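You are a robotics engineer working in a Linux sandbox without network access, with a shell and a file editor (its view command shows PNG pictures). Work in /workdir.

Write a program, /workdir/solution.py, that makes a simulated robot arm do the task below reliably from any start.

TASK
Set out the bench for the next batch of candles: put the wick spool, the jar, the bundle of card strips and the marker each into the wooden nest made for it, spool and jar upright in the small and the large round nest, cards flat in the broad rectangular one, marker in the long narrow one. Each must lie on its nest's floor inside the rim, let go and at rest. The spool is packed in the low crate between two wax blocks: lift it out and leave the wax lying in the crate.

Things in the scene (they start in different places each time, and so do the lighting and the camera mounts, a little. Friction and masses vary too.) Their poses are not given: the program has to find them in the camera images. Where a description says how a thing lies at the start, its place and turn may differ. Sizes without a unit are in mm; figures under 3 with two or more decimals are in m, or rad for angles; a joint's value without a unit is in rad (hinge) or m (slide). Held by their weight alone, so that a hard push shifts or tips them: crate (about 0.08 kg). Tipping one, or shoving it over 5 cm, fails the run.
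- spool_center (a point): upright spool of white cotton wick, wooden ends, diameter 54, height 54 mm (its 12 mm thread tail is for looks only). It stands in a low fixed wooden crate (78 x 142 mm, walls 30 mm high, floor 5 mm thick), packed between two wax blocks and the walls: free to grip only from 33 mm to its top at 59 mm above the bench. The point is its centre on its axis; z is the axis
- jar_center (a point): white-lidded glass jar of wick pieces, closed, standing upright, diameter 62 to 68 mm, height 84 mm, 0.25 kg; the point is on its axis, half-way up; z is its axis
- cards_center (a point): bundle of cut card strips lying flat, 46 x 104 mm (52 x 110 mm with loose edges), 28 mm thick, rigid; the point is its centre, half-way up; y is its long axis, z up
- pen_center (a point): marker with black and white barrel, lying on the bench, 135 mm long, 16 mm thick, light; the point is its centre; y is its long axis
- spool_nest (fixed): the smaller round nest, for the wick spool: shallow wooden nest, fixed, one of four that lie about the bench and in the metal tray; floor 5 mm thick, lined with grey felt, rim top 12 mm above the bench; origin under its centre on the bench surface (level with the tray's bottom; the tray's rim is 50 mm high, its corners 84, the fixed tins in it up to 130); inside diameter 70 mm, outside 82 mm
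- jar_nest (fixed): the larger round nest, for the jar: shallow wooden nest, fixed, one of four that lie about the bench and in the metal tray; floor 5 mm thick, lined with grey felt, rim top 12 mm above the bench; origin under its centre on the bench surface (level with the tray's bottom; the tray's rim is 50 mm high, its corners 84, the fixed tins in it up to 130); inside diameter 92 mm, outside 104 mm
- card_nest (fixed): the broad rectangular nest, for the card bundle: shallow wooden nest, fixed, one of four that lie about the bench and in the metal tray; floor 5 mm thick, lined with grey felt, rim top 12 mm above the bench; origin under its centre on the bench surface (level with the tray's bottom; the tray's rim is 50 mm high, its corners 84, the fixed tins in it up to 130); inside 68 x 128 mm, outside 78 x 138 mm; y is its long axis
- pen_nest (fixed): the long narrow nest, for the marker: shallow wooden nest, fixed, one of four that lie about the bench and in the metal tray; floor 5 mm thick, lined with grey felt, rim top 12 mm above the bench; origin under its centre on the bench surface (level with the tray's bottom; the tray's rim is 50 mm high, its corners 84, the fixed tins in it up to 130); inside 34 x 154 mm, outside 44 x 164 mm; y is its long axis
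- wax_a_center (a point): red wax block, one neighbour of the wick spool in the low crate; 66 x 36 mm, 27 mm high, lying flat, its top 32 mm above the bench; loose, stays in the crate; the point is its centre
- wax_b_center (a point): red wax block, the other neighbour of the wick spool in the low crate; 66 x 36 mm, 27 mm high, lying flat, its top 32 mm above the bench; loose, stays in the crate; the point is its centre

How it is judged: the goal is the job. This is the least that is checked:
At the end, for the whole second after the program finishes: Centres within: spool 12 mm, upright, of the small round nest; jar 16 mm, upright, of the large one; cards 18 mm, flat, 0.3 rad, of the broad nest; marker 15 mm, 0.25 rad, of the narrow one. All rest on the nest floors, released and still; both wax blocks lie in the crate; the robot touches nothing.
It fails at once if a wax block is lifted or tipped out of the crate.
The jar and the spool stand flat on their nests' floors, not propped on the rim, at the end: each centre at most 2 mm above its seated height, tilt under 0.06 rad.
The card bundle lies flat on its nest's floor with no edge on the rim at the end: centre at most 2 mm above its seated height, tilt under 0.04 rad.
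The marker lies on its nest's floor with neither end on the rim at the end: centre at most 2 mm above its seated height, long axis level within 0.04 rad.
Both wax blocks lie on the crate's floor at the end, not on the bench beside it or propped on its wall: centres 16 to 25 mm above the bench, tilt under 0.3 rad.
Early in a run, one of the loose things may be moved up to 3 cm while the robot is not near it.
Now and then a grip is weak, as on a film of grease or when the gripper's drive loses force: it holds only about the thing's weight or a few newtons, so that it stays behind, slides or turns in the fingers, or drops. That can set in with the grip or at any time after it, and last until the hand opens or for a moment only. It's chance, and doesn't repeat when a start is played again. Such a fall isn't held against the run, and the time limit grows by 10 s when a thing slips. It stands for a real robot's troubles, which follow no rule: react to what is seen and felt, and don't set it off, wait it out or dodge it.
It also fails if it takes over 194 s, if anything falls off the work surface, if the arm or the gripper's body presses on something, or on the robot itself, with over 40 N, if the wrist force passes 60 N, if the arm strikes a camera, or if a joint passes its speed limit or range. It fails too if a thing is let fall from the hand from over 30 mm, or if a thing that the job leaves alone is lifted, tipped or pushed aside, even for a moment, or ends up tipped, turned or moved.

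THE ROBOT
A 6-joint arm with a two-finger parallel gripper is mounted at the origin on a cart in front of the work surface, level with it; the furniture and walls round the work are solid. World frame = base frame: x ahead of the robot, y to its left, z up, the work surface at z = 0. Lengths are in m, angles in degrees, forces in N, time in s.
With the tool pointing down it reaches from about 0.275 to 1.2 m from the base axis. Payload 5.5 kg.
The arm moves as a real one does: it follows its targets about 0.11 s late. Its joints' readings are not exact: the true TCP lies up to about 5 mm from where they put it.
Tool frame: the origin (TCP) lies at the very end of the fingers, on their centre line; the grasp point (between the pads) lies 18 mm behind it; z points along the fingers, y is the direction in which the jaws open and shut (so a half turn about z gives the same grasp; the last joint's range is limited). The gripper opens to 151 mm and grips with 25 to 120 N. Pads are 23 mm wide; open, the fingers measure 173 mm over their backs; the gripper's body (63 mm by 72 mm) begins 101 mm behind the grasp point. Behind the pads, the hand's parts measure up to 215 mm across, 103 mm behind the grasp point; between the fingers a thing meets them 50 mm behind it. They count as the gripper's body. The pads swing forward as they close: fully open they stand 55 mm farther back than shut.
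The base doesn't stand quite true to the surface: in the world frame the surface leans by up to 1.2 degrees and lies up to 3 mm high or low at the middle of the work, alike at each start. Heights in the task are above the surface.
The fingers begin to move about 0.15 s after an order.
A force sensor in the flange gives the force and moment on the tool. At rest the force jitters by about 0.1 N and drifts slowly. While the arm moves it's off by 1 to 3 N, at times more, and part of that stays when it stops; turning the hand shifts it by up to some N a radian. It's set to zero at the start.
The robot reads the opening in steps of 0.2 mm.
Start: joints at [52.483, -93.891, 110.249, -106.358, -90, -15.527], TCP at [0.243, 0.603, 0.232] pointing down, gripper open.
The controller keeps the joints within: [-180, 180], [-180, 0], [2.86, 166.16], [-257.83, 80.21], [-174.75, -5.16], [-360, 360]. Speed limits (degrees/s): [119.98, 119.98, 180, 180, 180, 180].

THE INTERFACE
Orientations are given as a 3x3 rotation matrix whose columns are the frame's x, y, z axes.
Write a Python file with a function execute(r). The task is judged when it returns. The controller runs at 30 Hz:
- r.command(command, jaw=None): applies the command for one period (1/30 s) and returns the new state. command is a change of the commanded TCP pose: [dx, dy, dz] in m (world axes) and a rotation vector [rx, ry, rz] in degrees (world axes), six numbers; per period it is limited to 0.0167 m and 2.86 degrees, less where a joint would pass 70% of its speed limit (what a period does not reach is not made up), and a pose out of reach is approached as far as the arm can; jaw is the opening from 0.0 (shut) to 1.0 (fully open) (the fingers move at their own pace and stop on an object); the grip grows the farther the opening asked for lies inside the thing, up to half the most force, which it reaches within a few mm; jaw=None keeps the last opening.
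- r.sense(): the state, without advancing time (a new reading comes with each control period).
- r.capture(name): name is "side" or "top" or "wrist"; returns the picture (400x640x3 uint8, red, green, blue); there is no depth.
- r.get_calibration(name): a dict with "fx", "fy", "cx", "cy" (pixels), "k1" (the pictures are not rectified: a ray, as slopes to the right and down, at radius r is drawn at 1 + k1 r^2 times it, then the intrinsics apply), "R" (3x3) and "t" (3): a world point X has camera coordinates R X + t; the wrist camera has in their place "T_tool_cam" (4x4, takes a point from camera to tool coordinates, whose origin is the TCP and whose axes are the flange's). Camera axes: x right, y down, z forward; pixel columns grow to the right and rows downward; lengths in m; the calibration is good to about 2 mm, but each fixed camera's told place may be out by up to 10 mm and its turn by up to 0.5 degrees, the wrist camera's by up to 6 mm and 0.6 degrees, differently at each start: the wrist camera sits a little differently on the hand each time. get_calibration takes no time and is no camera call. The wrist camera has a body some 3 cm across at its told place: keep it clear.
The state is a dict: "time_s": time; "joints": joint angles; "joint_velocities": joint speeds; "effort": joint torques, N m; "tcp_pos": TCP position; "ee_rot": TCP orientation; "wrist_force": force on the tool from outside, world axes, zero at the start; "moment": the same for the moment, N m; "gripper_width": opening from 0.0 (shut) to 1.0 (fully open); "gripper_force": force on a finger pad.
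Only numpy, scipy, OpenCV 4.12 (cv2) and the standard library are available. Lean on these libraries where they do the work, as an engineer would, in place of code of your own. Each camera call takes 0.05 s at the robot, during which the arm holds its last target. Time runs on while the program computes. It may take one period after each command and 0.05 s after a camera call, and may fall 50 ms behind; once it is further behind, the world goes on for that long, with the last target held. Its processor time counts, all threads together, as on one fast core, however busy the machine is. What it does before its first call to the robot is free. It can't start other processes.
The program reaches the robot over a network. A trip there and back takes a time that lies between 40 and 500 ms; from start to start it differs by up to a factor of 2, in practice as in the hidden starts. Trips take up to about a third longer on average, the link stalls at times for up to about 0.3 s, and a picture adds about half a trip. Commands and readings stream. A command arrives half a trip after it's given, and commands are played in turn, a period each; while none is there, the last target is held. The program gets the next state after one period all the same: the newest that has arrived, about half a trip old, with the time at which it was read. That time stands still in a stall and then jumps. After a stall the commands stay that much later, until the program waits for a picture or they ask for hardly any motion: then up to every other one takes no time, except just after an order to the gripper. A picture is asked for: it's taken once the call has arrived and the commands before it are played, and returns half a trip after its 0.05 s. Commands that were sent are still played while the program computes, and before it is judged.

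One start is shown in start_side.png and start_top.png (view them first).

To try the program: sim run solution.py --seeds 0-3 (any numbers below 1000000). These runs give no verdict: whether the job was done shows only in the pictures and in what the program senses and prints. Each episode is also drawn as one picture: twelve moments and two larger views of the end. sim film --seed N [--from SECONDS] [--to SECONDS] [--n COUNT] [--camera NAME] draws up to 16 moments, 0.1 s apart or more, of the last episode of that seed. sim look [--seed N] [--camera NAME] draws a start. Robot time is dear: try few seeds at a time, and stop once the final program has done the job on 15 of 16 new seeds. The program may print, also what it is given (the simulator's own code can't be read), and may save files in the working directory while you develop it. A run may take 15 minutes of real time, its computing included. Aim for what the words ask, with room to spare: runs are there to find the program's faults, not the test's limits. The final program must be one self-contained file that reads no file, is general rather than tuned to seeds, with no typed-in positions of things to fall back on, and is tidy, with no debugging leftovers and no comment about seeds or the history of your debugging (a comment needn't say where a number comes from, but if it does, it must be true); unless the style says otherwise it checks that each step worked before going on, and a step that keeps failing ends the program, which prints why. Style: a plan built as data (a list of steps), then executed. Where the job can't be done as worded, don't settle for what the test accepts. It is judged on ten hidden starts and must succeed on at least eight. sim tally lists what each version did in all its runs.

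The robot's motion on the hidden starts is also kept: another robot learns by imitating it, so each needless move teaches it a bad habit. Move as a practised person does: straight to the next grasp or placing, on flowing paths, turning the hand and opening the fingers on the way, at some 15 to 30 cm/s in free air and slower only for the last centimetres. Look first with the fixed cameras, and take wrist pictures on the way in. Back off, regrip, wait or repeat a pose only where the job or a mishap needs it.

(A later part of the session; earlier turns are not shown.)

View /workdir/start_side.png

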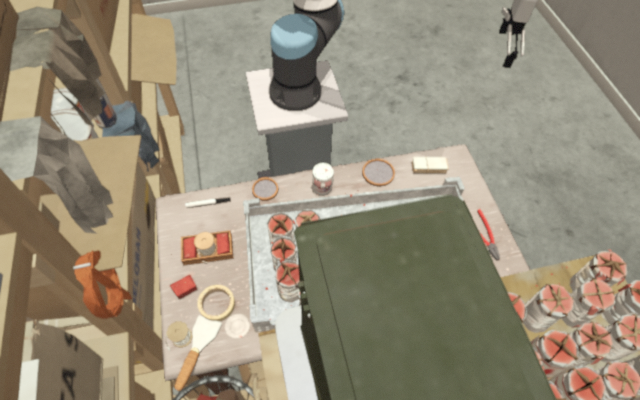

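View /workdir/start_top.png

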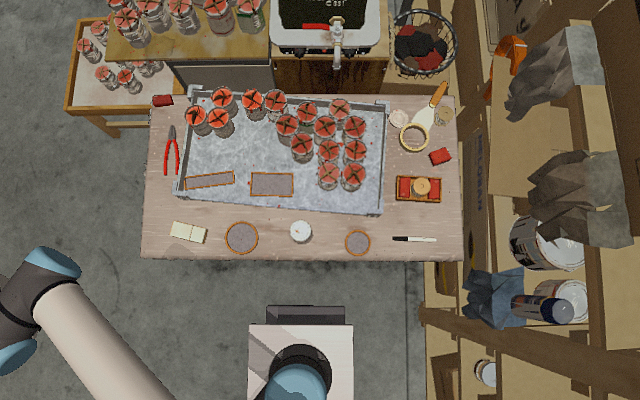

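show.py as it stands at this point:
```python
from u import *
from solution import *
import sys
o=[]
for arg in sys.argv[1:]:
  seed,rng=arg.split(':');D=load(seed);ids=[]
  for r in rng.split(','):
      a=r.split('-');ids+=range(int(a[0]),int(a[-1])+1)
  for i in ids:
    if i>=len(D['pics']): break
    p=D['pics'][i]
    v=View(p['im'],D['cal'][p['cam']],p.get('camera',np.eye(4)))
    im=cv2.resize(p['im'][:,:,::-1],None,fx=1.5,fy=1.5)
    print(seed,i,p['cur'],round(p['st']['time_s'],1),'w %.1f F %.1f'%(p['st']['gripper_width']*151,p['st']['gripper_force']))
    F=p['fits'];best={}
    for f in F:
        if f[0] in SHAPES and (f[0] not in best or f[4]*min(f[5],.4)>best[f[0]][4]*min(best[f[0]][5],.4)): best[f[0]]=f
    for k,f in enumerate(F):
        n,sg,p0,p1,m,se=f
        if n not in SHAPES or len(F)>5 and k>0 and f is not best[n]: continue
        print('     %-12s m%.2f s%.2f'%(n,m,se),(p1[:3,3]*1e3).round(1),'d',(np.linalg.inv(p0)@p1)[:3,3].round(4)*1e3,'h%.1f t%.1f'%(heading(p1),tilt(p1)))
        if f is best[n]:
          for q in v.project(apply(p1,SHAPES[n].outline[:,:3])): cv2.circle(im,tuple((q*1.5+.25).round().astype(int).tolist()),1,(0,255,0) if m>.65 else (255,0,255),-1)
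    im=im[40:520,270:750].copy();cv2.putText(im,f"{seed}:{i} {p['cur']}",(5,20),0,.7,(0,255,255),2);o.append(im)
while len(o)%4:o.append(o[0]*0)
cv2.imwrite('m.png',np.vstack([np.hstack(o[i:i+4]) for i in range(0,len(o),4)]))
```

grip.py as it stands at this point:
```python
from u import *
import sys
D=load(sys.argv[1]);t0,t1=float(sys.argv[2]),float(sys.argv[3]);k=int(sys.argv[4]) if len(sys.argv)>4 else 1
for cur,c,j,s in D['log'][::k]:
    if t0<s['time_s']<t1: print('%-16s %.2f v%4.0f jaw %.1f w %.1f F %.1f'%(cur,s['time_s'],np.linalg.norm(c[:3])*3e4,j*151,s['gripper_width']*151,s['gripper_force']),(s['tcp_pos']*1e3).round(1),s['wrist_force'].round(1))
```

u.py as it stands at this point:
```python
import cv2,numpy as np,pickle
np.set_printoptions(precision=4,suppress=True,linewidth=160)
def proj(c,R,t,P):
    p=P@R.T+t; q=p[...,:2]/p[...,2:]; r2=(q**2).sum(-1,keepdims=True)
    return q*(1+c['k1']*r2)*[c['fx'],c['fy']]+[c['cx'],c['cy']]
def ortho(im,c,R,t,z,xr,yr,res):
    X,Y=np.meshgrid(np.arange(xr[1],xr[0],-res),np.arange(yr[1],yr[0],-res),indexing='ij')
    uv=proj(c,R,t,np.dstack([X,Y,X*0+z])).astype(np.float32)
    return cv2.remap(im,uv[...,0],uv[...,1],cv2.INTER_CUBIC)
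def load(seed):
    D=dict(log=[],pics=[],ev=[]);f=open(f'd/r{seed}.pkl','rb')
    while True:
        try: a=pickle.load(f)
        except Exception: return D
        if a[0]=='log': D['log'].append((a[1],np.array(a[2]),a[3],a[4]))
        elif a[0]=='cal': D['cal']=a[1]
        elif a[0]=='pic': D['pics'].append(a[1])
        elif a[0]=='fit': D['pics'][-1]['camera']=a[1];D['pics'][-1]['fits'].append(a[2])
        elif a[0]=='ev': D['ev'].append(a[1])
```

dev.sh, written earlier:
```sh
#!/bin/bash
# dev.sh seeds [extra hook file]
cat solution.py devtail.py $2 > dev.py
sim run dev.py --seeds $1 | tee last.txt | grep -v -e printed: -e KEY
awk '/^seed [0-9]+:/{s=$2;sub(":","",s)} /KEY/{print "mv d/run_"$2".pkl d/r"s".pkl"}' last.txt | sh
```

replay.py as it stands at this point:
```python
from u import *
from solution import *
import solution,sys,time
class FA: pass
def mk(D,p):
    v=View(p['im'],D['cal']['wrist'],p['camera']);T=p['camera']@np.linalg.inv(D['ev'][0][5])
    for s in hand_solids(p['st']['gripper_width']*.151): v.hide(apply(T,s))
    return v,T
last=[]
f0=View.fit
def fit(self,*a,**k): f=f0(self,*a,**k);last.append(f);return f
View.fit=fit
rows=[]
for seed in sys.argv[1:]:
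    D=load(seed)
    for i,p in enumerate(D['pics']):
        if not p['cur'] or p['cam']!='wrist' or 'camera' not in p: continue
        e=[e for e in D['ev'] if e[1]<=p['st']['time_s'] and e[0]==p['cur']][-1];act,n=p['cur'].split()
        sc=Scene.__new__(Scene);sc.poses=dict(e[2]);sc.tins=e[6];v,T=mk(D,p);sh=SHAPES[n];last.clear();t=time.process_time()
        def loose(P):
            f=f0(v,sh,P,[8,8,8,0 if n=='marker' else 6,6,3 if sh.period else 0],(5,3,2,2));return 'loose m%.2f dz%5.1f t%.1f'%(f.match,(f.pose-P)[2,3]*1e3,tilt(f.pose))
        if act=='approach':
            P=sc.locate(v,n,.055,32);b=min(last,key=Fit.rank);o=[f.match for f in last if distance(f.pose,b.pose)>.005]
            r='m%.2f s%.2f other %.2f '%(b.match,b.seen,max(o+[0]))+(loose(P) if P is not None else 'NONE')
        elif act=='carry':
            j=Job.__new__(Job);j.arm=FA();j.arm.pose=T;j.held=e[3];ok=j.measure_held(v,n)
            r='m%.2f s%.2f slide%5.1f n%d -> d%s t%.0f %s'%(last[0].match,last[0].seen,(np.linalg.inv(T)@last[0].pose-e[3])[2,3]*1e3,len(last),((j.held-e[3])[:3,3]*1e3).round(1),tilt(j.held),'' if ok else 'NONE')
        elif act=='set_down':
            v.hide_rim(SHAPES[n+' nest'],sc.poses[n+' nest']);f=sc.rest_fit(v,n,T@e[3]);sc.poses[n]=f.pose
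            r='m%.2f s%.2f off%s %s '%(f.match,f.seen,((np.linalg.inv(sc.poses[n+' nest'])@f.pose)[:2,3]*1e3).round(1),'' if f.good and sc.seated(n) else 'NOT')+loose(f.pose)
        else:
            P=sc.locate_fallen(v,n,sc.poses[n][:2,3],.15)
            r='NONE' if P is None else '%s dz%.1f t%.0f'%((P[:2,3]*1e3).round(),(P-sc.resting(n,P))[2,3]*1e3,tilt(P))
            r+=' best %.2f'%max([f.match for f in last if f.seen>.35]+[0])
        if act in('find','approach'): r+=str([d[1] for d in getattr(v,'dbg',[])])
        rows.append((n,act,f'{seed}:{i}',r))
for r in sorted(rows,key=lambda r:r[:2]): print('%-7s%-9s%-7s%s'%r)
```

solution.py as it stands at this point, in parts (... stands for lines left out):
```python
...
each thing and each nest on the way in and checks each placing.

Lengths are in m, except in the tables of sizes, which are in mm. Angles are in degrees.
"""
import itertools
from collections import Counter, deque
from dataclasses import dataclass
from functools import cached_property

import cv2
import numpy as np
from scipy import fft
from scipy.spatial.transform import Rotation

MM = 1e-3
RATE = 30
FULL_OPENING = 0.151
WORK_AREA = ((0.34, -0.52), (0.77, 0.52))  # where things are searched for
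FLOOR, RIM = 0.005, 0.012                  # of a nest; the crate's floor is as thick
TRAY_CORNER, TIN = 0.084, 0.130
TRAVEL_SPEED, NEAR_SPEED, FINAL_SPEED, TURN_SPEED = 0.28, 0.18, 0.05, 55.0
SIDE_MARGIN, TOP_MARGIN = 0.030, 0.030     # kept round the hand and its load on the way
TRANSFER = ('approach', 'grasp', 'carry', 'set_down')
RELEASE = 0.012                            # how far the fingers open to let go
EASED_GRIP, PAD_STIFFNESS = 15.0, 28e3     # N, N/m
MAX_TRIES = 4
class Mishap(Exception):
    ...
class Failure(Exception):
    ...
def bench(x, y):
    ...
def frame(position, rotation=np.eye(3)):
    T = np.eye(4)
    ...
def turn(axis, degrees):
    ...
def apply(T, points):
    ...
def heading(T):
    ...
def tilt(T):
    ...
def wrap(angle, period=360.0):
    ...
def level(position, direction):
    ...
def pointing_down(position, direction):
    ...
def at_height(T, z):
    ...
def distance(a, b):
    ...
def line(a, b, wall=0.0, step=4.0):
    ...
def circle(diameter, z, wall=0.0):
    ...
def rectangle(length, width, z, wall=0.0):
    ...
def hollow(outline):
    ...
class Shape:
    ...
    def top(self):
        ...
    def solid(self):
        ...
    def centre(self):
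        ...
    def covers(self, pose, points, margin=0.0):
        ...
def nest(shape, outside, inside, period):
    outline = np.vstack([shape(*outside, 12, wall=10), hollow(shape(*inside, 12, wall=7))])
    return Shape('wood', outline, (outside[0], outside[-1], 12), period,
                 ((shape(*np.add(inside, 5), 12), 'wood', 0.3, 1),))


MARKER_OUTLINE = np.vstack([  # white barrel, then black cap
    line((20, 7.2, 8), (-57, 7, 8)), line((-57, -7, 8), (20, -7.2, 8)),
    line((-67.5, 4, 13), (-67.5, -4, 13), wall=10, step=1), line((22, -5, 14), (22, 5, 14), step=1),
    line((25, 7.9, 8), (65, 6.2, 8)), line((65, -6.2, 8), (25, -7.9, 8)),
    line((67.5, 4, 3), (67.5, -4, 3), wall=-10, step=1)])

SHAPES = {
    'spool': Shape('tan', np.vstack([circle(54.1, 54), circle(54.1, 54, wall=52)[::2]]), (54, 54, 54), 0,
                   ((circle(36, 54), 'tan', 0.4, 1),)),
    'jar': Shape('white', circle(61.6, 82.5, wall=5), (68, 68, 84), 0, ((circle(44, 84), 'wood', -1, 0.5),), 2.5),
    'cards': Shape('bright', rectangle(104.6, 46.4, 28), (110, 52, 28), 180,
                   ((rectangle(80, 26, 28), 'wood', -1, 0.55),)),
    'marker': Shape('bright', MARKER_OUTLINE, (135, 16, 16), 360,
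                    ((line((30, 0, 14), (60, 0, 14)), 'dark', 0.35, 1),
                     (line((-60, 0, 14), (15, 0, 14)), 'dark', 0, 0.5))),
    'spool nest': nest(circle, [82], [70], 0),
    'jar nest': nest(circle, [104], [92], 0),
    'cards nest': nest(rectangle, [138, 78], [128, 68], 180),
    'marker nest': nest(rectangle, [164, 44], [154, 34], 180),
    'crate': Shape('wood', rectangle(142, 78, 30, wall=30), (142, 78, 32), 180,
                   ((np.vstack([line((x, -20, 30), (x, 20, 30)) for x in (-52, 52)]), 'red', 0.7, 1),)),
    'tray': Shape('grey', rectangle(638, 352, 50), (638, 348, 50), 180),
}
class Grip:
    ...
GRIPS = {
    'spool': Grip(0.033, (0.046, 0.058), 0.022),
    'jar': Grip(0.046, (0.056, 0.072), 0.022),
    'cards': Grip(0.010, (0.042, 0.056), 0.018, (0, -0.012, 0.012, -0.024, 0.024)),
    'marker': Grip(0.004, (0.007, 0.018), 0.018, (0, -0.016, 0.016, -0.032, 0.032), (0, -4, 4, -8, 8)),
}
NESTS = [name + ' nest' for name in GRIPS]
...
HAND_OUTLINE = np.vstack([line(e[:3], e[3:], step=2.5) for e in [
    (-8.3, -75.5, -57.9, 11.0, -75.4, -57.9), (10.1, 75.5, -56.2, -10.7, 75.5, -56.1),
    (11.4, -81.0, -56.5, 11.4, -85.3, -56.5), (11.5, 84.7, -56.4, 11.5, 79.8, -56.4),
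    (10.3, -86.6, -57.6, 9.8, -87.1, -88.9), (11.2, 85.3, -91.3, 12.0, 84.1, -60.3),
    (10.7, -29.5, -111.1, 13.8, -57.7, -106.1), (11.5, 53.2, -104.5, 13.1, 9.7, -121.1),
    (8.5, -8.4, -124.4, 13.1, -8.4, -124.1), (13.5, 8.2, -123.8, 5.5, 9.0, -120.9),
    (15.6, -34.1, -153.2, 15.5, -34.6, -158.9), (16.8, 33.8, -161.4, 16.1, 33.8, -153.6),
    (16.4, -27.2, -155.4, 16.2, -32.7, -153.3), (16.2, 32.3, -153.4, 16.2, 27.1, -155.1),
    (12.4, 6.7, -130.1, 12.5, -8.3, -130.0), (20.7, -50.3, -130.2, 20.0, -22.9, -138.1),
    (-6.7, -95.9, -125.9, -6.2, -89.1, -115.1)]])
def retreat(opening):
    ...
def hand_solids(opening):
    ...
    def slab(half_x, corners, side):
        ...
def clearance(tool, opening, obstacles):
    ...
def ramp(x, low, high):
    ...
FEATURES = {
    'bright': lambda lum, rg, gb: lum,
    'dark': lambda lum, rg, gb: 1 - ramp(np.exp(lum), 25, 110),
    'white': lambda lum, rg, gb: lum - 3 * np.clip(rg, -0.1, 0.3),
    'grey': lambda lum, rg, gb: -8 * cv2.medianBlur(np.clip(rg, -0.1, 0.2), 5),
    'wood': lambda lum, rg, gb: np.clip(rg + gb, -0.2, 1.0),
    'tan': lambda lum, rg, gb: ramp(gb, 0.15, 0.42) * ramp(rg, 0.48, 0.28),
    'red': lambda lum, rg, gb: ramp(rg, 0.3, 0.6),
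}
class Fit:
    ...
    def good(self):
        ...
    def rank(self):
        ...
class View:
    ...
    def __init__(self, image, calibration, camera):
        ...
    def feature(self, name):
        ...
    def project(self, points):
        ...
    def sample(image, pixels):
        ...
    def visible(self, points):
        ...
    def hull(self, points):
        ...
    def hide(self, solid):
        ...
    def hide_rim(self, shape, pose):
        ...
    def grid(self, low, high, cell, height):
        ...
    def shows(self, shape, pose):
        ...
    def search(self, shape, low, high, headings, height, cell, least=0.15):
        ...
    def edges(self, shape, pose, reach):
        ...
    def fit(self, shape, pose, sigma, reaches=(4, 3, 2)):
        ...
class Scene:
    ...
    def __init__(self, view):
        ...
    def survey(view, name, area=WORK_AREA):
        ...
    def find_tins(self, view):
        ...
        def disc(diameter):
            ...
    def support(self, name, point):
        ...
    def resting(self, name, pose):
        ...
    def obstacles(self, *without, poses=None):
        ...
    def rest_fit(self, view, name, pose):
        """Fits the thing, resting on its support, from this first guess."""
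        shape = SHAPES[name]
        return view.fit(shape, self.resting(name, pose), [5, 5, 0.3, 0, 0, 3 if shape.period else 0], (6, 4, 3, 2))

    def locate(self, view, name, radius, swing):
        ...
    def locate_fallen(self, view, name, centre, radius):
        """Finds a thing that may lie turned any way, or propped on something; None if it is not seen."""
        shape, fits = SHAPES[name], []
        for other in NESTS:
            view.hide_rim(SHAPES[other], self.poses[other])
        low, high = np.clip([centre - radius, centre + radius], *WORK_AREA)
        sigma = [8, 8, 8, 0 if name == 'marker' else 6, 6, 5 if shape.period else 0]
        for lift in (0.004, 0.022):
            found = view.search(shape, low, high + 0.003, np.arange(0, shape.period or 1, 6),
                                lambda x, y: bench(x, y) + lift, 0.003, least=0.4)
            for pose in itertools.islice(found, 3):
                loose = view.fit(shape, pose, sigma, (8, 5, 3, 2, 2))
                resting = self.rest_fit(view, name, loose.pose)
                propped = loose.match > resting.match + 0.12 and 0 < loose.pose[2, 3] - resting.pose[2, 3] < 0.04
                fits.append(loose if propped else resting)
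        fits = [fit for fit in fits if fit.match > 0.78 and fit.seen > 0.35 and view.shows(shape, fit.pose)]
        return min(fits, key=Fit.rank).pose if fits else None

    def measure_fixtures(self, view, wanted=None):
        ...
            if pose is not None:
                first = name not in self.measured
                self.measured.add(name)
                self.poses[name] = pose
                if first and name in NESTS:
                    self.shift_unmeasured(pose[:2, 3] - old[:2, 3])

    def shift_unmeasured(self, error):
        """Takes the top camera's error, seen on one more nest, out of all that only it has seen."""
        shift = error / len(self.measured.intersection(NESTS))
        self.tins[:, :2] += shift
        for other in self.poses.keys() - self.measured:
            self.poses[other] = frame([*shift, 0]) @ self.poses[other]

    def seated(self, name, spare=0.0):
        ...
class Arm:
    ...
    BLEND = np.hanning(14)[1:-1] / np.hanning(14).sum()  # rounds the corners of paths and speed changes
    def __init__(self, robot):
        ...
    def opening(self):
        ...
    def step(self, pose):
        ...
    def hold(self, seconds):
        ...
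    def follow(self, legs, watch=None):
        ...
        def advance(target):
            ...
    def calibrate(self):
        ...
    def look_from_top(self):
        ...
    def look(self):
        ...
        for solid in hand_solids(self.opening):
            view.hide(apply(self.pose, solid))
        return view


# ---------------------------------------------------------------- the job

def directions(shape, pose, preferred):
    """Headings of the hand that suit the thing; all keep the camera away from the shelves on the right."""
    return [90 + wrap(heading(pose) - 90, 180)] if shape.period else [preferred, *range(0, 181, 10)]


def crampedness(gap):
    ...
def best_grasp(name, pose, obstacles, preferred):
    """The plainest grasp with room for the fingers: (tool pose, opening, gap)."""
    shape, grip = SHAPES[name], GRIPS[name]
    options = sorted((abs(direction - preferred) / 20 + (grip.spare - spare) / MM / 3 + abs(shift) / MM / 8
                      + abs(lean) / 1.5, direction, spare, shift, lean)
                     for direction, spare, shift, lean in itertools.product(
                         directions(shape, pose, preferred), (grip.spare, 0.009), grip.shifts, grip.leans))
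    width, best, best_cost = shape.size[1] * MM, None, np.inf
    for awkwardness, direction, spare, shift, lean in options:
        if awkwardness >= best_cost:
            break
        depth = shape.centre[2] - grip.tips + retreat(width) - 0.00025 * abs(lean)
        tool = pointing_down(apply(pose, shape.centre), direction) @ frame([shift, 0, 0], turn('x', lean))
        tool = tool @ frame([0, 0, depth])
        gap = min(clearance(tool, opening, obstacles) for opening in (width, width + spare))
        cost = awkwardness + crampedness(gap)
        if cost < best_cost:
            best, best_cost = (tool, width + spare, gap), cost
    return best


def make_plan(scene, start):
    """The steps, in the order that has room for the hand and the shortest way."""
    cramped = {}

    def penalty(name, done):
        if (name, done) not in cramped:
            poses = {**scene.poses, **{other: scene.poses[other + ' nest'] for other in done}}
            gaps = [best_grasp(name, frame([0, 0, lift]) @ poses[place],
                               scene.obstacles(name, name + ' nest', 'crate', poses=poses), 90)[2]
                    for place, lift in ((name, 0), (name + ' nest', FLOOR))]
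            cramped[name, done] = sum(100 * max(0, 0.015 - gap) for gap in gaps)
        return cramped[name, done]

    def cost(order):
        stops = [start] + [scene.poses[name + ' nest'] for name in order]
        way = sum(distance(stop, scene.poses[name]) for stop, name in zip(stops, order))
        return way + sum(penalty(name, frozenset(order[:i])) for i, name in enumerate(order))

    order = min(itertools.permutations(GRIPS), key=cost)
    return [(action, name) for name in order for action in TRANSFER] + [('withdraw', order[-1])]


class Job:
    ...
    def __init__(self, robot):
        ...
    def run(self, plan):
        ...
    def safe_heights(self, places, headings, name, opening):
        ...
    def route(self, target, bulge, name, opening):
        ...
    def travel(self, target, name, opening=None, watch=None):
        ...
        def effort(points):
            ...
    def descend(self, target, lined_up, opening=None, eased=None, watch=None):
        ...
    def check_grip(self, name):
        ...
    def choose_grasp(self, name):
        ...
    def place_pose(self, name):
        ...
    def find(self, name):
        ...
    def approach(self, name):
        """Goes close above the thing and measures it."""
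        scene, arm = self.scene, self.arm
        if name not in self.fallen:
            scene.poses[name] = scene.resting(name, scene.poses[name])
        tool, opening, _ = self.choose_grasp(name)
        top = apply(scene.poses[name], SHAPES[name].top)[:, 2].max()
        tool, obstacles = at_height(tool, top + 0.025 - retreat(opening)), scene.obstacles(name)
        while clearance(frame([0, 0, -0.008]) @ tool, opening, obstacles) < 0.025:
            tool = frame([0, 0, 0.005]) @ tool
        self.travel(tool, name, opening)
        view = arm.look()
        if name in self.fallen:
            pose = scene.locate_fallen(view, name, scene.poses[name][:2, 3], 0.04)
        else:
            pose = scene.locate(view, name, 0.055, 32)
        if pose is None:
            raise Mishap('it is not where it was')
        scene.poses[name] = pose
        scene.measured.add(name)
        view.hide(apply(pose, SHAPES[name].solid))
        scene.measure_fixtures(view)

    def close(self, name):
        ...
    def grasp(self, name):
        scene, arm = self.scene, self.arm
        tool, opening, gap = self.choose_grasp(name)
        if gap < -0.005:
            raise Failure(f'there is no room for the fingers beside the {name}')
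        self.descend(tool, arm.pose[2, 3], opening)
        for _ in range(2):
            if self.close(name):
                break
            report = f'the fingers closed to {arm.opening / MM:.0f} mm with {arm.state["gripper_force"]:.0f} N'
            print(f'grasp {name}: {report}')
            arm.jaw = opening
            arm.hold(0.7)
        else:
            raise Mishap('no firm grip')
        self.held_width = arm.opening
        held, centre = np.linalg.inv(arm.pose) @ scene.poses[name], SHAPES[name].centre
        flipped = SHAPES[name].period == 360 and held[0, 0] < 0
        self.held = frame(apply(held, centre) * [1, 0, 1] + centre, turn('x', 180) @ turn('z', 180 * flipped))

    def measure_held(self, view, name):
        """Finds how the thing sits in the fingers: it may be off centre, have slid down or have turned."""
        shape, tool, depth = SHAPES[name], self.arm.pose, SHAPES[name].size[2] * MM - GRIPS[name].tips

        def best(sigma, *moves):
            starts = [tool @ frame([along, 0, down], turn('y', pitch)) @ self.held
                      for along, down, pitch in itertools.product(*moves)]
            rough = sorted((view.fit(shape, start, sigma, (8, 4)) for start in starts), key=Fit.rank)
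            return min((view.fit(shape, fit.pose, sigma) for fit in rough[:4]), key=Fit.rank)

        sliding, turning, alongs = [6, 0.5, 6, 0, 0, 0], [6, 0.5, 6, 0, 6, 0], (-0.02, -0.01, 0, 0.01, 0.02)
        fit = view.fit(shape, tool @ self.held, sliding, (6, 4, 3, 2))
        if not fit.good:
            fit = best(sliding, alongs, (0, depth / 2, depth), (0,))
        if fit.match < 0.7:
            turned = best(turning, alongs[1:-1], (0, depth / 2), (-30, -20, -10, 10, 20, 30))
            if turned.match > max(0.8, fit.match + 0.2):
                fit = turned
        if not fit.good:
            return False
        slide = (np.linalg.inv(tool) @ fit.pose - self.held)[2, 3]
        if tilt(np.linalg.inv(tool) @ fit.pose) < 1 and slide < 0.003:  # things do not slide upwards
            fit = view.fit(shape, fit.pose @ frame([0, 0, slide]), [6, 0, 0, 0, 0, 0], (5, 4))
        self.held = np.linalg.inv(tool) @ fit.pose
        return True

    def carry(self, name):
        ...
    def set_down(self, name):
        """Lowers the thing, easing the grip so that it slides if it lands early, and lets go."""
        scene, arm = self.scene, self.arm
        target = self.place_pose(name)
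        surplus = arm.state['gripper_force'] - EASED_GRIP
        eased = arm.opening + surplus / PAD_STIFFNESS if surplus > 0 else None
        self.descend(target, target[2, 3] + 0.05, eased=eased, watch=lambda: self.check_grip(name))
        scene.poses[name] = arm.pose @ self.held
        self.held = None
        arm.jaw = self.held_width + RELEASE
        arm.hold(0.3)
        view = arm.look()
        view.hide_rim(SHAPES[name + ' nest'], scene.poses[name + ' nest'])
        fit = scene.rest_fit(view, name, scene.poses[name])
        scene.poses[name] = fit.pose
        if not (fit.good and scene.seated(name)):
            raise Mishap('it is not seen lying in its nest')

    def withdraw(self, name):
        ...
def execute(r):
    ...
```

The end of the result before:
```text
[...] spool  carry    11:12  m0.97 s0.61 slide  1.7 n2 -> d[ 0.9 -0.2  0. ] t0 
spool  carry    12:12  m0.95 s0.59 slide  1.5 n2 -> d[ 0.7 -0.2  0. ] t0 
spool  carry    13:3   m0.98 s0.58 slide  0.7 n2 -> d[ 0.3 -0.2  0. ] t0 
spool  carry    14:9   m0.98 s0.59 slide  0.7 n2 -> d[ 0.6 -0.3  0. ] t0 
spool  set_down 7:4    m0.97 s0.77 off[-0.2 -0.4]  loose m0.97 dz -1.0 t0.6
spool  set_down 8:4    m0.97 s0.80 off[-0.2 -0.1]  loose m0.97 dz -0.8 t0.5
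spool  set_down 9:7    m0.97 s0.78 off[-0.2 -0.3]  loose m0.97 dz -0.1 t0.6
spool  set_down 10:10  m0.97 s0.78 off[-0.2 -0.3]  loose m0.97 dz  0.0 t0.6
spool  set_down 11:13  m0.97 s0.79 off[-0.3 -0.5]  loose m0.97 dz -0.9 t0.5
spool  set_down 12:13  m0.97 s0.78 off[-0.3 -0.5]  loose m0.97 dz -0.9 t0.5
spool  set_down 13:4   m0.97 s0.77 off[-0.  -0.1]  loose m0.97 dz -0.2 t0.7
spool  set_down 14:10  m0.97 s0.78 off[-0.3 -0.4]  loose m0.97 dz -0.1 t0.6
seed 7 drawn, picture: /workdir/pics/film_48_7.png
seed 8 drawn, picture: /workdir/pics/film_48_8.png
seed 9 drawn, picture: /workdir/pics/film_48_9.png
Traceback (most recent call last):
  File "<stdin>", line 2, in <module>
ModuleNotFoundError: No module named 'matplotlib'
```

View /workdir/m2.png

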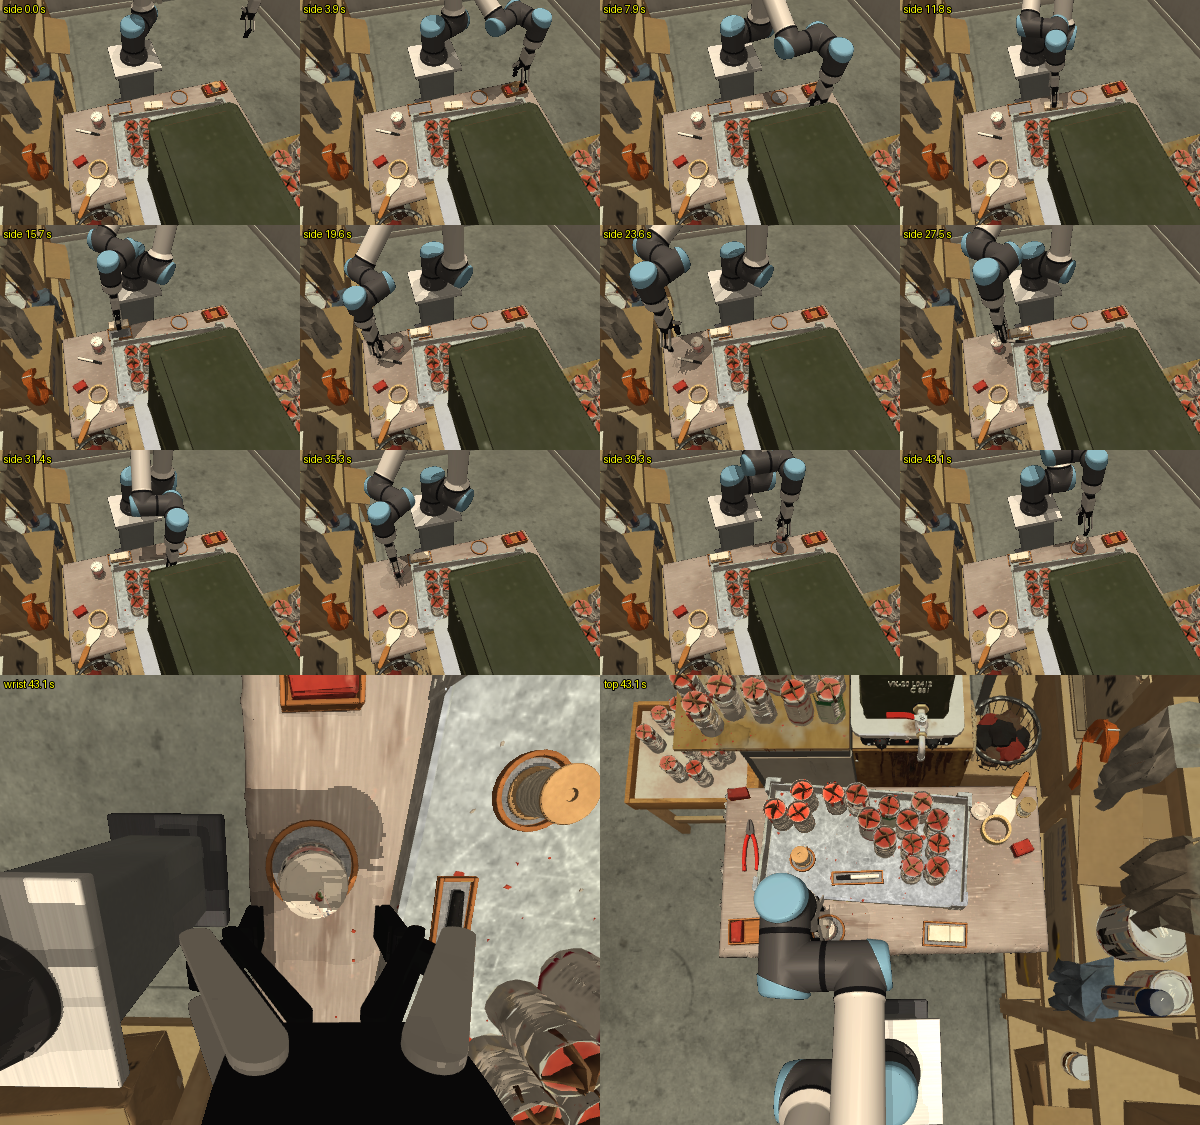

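```bash
cd /workdir; python3 - <<'E'
exec(open('ed.py').read())
rep("[5, 5, 0.3, 0, 0, 3 if shape.period else 0], (6, 4, 3, 2))","sigma, (6, 4, 3, 2))")
rep("        return view.fit(shape, self.resting(name, pose), sigma","        sigma = [5, 5, 0.3 * shape.slack ** 2, 0, 0, 3 if shape.period else 0]\n        return view.fit(shape, self.resting(name, pose), sigma")
rep("slide < 0.003:  # things do not slide upwards","slide < 0.0025 * shape.slack:  # within the fit's error")
rep("""        scene.poses[name] = fit.pose
        if not (fit.good""","""        scene.poses[name] = scene.resting(name, fit.pose)
        if not (fit.good""")
rep("""                propped = loose.match > resting.match + 0.12 and 0 < loose.pose[2, 3] - resting.pose[2, 3] < 0.04
""","""                resting.pose = self.resting(name, resting.pose)
                propped = loose.match > resting.match + 0.12 and 0 < loose.pose[2, 3] - resting.pose[2, 3] < 0.04
""")
rep("    def shift_unmeasured(",'''    def measure_neighbours(self, view, name):
        """Looks again at the loose things near this one: they may have been moved."""
        for other in GRIPS.keys() - {name}:
            old = self.poses[other]
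            if (distance(old, self.poses[name]) < 0.16 and not self.seated(other)
                    and view.visible(apply(old, SHAPES[other].top)).mean() > 0.6):
                pose = self.locate(view, other, 0.04, 12)
                if pose is not None:
                    self.poses[other] = pose

    def shift_unmeasured(''')
rep("        scene.measure_fixtures(view)\n","        scene.measure_fixtures(view)\n        scene.measure_neighbours(view, name)\n")
rep("best, best_cost = (tool, width + spare, gap), cost","best, best_cost = Grasp(tool, width + spare, gap, cost), cost")
rep("def directions(",'''class Grasp(NamedTuple):
    tool: np.ndarray
    opening: float
    gap: float   # between the hand and its nearest neighbour
    cost: float  # grows with awkwardness and lack of room


def directions(''')
rep("from functools import cached_property\n","from functools import cache, cached_property\nfrom typing import NamedTuple\n")
rep("The plainest grasp with room for the fingers: (tool pose, opening, gap).","The plainest grasp with room for the fingers.")
between("    cramped = {}","    def cost(order)",'''
    @cache
    def penalty(name, done):
        poses = {**scene.poses, **{other: scene.resting(other, scene.poses[other + ' nest']) for other in done}}
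        obstacles = scene.obstacles(name, name + ' nest', poses=poses)
        grasps = [best_grasp(name, scene.resting(name, poses[place]), obstacles, 90) for place in (name, name + ' nest')]
        return sum(0.08 * grasp.cost + 5 * max(0, 0.04 - grasp.gap) for grasp in grasps)

''')
rep("tool, opening, _ = self.choose_grasp(name)","tool, opening, *_ = self.choose_grasp(name)")
rep("tool, opening, gap = self.choose_grasp(name)","tool, opening, gap, _ = self.choose_grasp(name)")
save()
E
cat > hook3.py <<'E'
_rng=np.random.default_rng(); _plan={}; _cnt={}
def CMD(R,c,jaw):
    if not R.cur.startswith('carry'): return c,jaw
    n=R.cur.split()[1]; job=R.job
    if n not in _plan:
        d=distance(job.scene.poses[n],job.scene.poses[n+' nest']); _plan[n]=int(_rng.uniform(14,14+d/.28*30)); _cnt[n]=0
    _cnt[n]+=1
    if 0<=_cnt[n]-_plan[n]<8:
        if _cnt[n]==_plan[n]: print('DROP',n,job.arm.pose[:3,3]*1e3,'t=%.1f'%job.arm.state['time_s'])
        return c,(job.held_width+{'spool':.0032,'cards':.0034,'jar':.0045,'marker':.0065}[n])/.151
    return c,jaw
E
./dev.sh 15-16 hook3.py
```

```text
seed 15: ran (15.39 s, 0.59 s of it while the program computed)
  peaks (forces smoothed over 0.04 s; joint_speed as a share of its limit): {'wrist_N': 12.21, 'joint_speed': 0.32}
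    DROP spool [446.4 406.   93.9] t=5.4
    carry spool: it slipped out of the fingers
    Stopped: the spool is lost, or lies in a way that cannot be put right.
    t=14.0
seed 16: ran (29.51 s, 1.23 s of it while the program computed)
  peaks (forces smoothed over 0.04 s; joint_speed as a share of its limit): {'wrist_N': 17.77, 'joint_speed': 0.28}
    DROP jar [546.4  63.8 118.2] t=6.9
    carry jar: it slipped out of the fingers
    approach jar: it is not where it was
    approach jar: it is not where it was
    approach jar: it is not where it was
    Stopped: the jar went wrong 4 times, last: it is not where it was.
    t=28.1
seed 15 drawn, picture: /workdir/pics/film_50_15.png
seed 16 drawn, picture: /workdir/pics/film_50_16.png
2 run
```

```bash
cd /workdir; python3 show.py 15:2-5 16:2-9; sim film --seed 15 --from 5.3 --to 6.6 --camera wrist; python3 grip.py 16 6.9 8 2
```

View /workdir/m.png

```text
15 2 approach spool 3.4 w 75.9 F 0.0
     spool        m0.29 s1.00 [442.5 435.6   6.1] d [0.9 0.1 0. ] h0.0 t0.0
     spool        m0.94 s1.00 [446.2 425.9   6.1] d [-0.5  1.4  0. ] h0.0 t0.0
     crate        m1.00 s0.88 [446.4 425.5   0.9] d [-2.3 -0.  -0.2] h105.0 t0.0
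15 3 carry spool 6.6 w 40.9 F 0.0
15 4 find spool 7.8 w 90.1 F 0.0
15 5 find spool 9.5 w 90.1 F 0.0
16 2 approach jar 3.6 w 90.1 F 0.0
     jar          m0.61 s1.00 [399.6 379.9   0.5] d [-0.5 -0.5 -0.2] h-0.0 t0.0
     jar          m0.77 s1.00 [409.2 383.8   0.2] d [ 2.1 -1.6 -0.6] h-0.0 t0.0
     jar          m0.55 s1.00 [395.4 336.8   1.6] d [0.3 1.4 1.2] h-0.0 t0.0
     jar          m0.40 s0.86 [415.4 353.7   0.6] d [ 2.3 -3.7  0. ] h-0.0 t0.0
16 3 carry jar 7.7 w 51.1 F 0.0
16 4 find jar 8.9 w 90.1 F 0.0
     jar          m0.52 s0.78 [437.   27.2  -2.1] d [ 1.2 -2.6 -4.3] h-0.0 t3.0
     jar          m0.53 s0.77 [447.7  32.9  12.6] d [ 2.9  0.1 -7.6] h-0.2 t6.3
16 5 find jar 10.4 w 90.1 F 0.0
     jar          m0.48 s1.00 [ 531.8 -171.     9.3] d [-0.2  4.   8.5] h-0.0 t2.3
     jar          m0.75 s1.00 [ 734.  -122.9   -3.1] d [-0.  -2.8 -0.2] h0.0 t0.0
16 6 find jar 12.7 w 90.1 F 0.0
     jar          m0.42 s1.00 [566.3 362.6   1.1] d [-1.7 -1.  -3.5] h-0.0 t0.5
     jar          m0.88 s0.50 [566.7  94.4   0.2] d [ -1.3 -13.8   1.4] h0.0 t0.0
16 7 find jar 16.1 w 90.1 F 0.0
     jar          m0.67 s1.00 [ 769.7 -392.9   -6.1] d [-2.3 -1.9 -5.3] h0.0 t2.4
     jar          m0.98 s1.00 [ 714.8 -358.1   -3.9] d [ 2.6 -0.8  0.7] h0.0 t0.0
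16 8 approach jar 18.2 w 90.1 F 0.0
16 9 find jar 19.4 w 90.1 F 0.0
     jar          m0.36 s1.00 [ 647.7 -245.2  -13. ] d [ -1.1  -4.  -13.3] h0.1 t5.5
     jar          m0.53 s1.00 [ 567.5 -344.3   -4.6] d [-0.  -5.1 -0.1] h0.0 t0.0
picture: /workdir/pics/part_3_15.png
carry jar        6.95 v 209 jaw 66.7 w 62.0 F 65.0 [495.2 127.2 117.4] [-0.4 -0.7 -2.1]
carry jar        7.02 v 128 jaw 66.7 w 62.0 F 65.0 [506.  112.  117.5] [ 0.   0.4 -4.2]
carry jar        7.08 v  51 jaw 66.7 w 62.0 F 65.0 [517.4  97.3 117.7] [-0.1  0.8 -4.3]
carry jar        7.15 v   9 jaw 66.7 w 62.0 F 65.0 [529.3  83.  117.9] [-0.2  0.6 -4.2]
carry jar        7.20 v   0 jaw 51.0 w 62.0 F 65.0 [538.3  72.8 118. ] [-0.3 -1.1 -3.5]
carry jar        7.28 v   0 jaw 51.0 w 62.0 F 65.0 [552.1  58.  118.1] [ 0.4 -2.  -3.8]
find jar         7.78 v  12 jaw 51.0 w 50.9 F 0.0 [567.9  41.8 118.5] [-0.2 -0.1 -0. ]
find jar         7.85 v  58 jaw 51.0 w 50.9 F 0.0 [567.9  41.8 118.5] [-0.2 -0.1  0.1]
find jar         7.91 v 122 jaw 51.0 w 50.9 F 0.0 [567.9  41.8 118.5] [-0.2 -0.2 -0. ]
find jar         7.98 v 179 jaw 51.0 w 50.9 F 0.0 [567.9  41.8 118.5] [-0.2 -0.2 -0.1]
```

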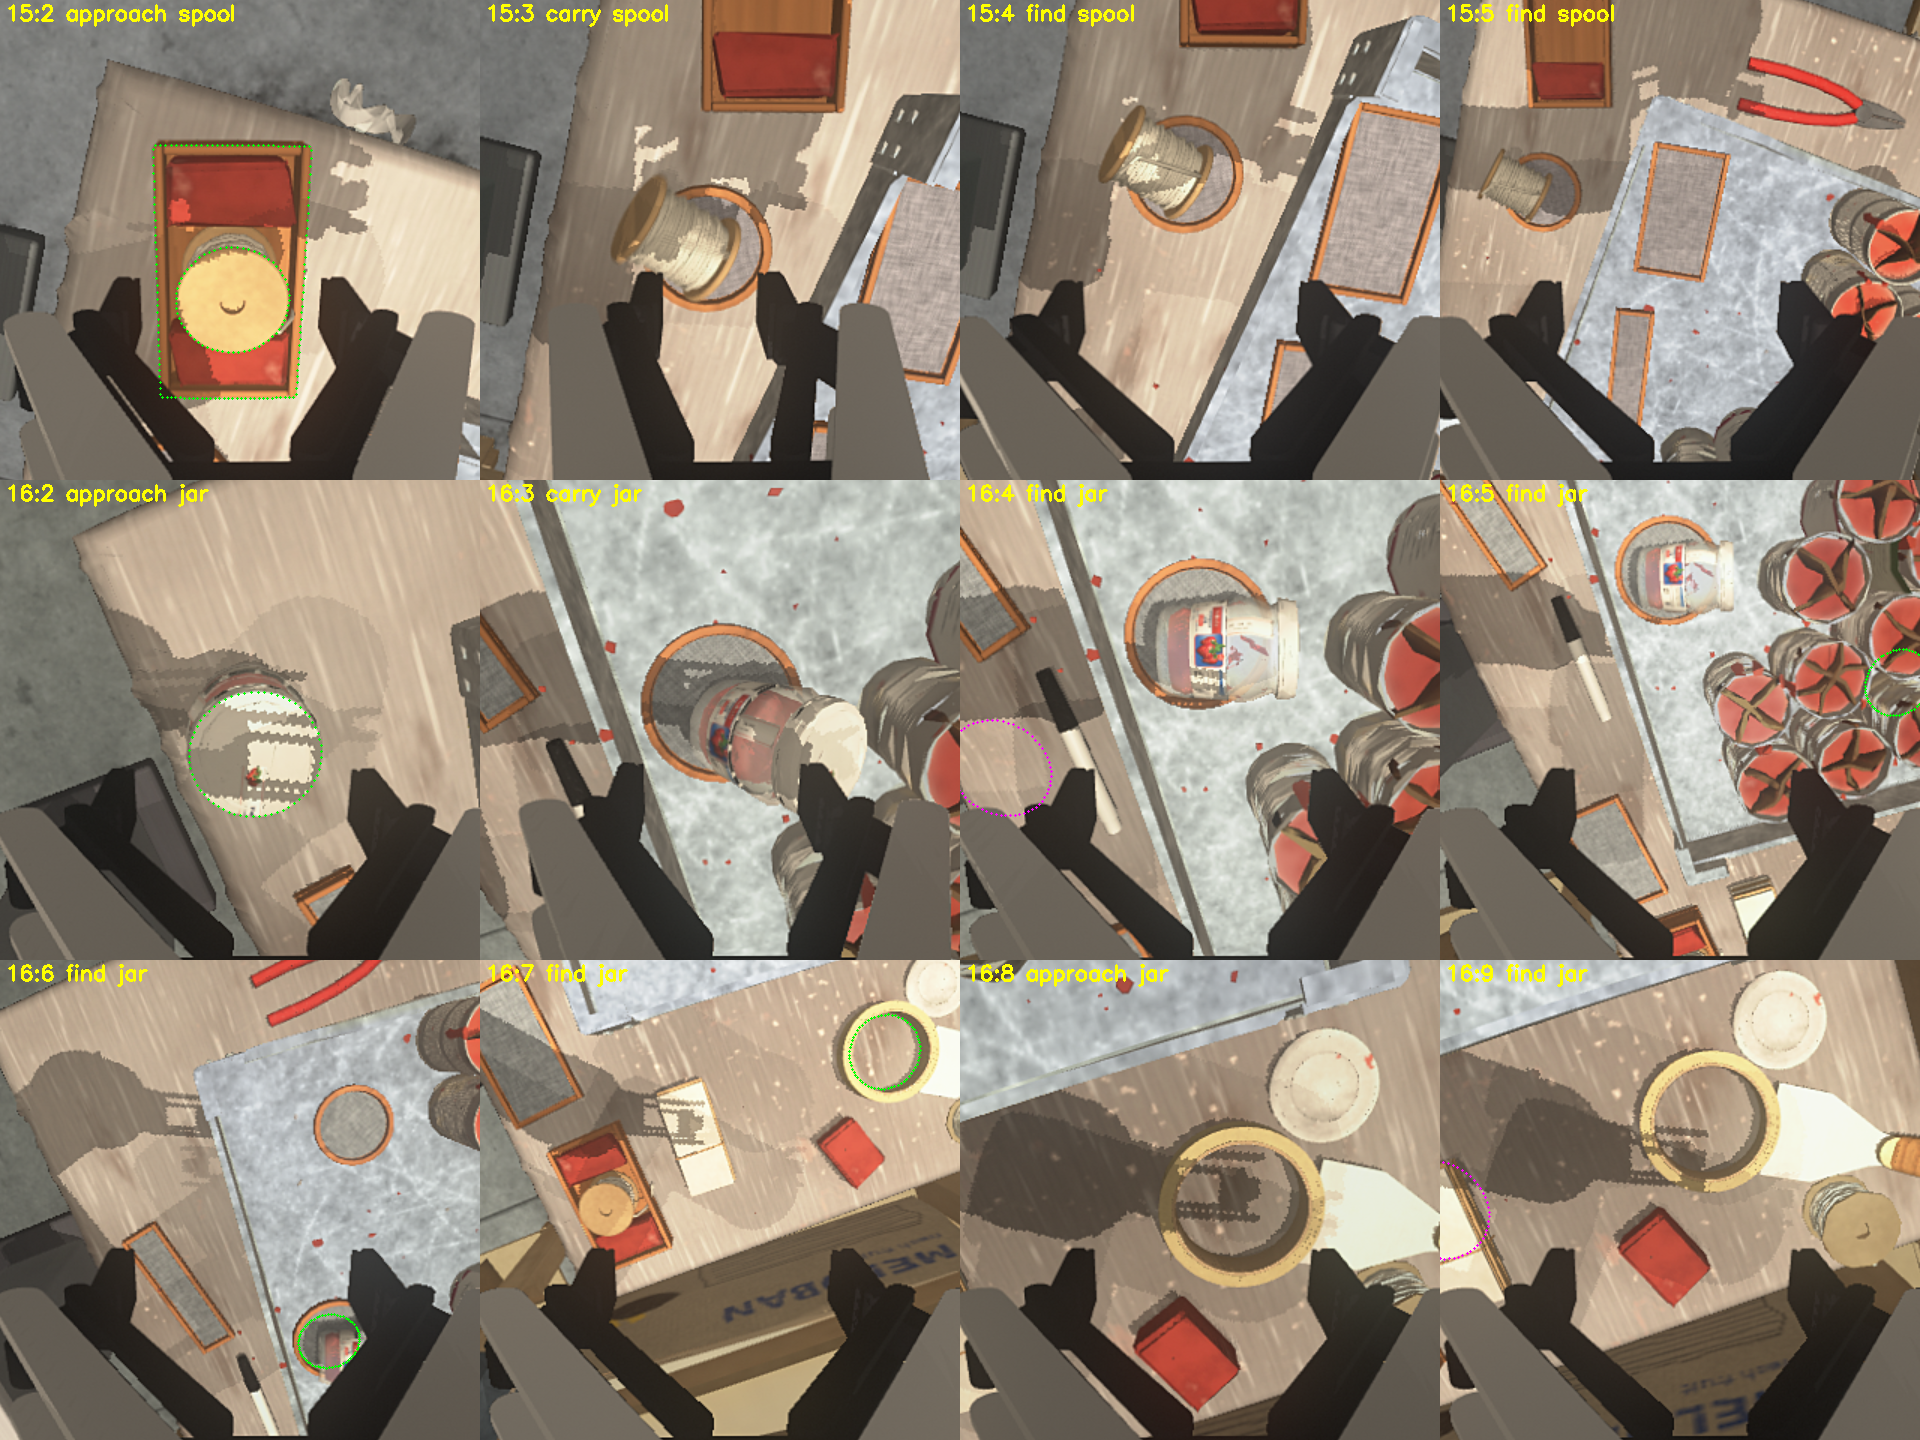

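```bash
cd /workdir; python3 - <<'E'
exec(open('ed.py').read())
rep("(68, 68, 84), 0, ((circle(44, 84), 'wood', -1, 0.5),), 2.5)","(68, 68, 84), 0,\n                 ((circle(44, 84), 'wood', -1, 0.5), (circle(71, 84), 'wood', -1, 0.48)), 2.5)")
save()
E
cat > t10.py <<'E'
import sys,io,contextlib,re,dataclasses
import solution as S, numpy as np
src=open('replay.py').read().replace("for r in sorted(rows","for r in sorted([]").replace("act,n=p['cur'].split()","act,n=p['cur'].split()\n        if n!='jar' or act=='find' or (seed,i) in SKIP: continue").replace("D=load(seed)","D=DD[seed]")
from u import load
seeds='2 3 4 5 7 8 9 10 11 12 13 14 16'.split();DD={s:load(s) for s in seeds};SKIP={('3',6),('3',9),('3',12),('4',16),('4',18),('4',20),('16',3),('16',8),('16',10),('16',12),('16',14),('16',16)}|{('16',i) for i in range(3,40)}
base=S.SHAPES['jar'];fit0=S.View.fit
for a,b,d,z,w in [(1,3,61.6,82.5,5),(.5,3,61.6,82.5,5),(.3,3,61.6,82.5,5),(1,6,61.6,82.5,5),(.5,5,61.6,82.5,5),(.5,3,62.2,82,5),(.5,3,62,82,7),(.5,5,62,82,8),(1,3,62,82,7)]:
    S.FEATURES['white']=lambda lum,rg,gb:a*lum-b*np.clip(rg,-.1,.3)
    S.SHAPES['jar']=dataclasses.replace(base,outline=S.circle(d,z,wall=w));S.View.fit=fit0
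    sys.argv=['']+seeds;g=dict(DD=DD,SKIP=SKIP);exec(src,g);R=g['rows']
    o=''
    for act in('approach','carry','set_down'):
        m=[float(r[3][1:5]) for r in R if r[1]==act];o+=' %s min%.2f mean%.2f'%(act[:3],min(m),np.mean(m))
    sl=[float(re.search(r'slide\s*(\S+)',r[3])[1]) for r in R if r[1]=='carry'];mg=min(float(r[3][1:5])-float(re.search(r'other (\S+)',r[3])[1]) for r in R if r[1]=='approach')
    print(a,b,d,z,w,o,'slide %.1f+-%.1f margin %.2f'%(np.mean(sl),np.std(sl),mg),sum('NO' in r[3] for r in R))
E
python3 t10.py; python3 replay.py 16 3 4| grep find
```

```text
1 3 61.6 82.5 5  app min0.77 mean0.94 car min0.85 mean0.94 set min0.74 mean0.90 slide 0.1+-3.8 margin 0.16 6
0.5 3 61.6 82.5 5  app min0.72 mean0.91 car min0.72 mean0.90 set min0.71 mean0.87 slide -3.7+-3.6 margin 0.24 6
0.3 3 61.6 82.5 5  app min0.73 mean0.89 car min0.77 mean0.90 set min0.79 mean0.88 slide -4.0+-3.8 margin 0.27 5
1 6 61.6 82.5 5  app min0.69 mean0.92 car min0.84 mean0.95 set min0.75 mean0.90 slide -3.9+-3.7 margin 0.14 6
0.5 5 61.6 82.5 5  app min0.80 mean0.92 car min0.84 mean0.94 set min0.82 mean0.92 slide -3.9+-3.7 margin 0.24 6
0.5 3 62.2 82 5  app min0.75 mean0.92 car min0.72 mean0.90 set min0.78 mean0.91 slide -2.9+-3.7 margin 0.29 8
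0.5 3 62 82 7  app min0.75 mean0.92 car min0.70 mean0.91 set min0.80 mean0.92 slide -2.8+-3.1 margin 0.28 8
0.5 5 62 82 8  app min0.83 mean0.94 car min0.87 mean0.94 set min0.83 mean0.93 slide -2.5+-3.1 margin 0.20 8
1 3 62 82 7  app min0.77 mean0.94 car min0.82 mean0.95 set min0.81 mean0.93 slide -1.7+-3.5 margin 0.21 6
jar    find     16:4   NONE best 0.53[]
jar    find     16:5   NONE best 0.55[]
jar    find     16:6   NONE best 0.00[]
jar    find     16:7   NONE best 0.00[]
jar    find     16:9   NONE best 0.53[]
jar    find     16:10  [ 714. -358.] dz0.0 t0 best 0.98[]
jar    find     16:12  NONE best 0.61[]
jar    find     16:13  [ 710. -355.] dz0.0 t0 best 0.92[]
jar    find     3:3    [419. 353.] dz0.0 t0 best 1.00[]
jar    find     3:7    NONE best 0.46[]
jar    find     3:10   NONE best 0.77[]
jar    find     4:14   [642. 283.] dz0.0 t0 best 1.00[]
jar    find     4:17   NONE best 0.44[]
jar    find     4:19   NONE best 0.54[]
```

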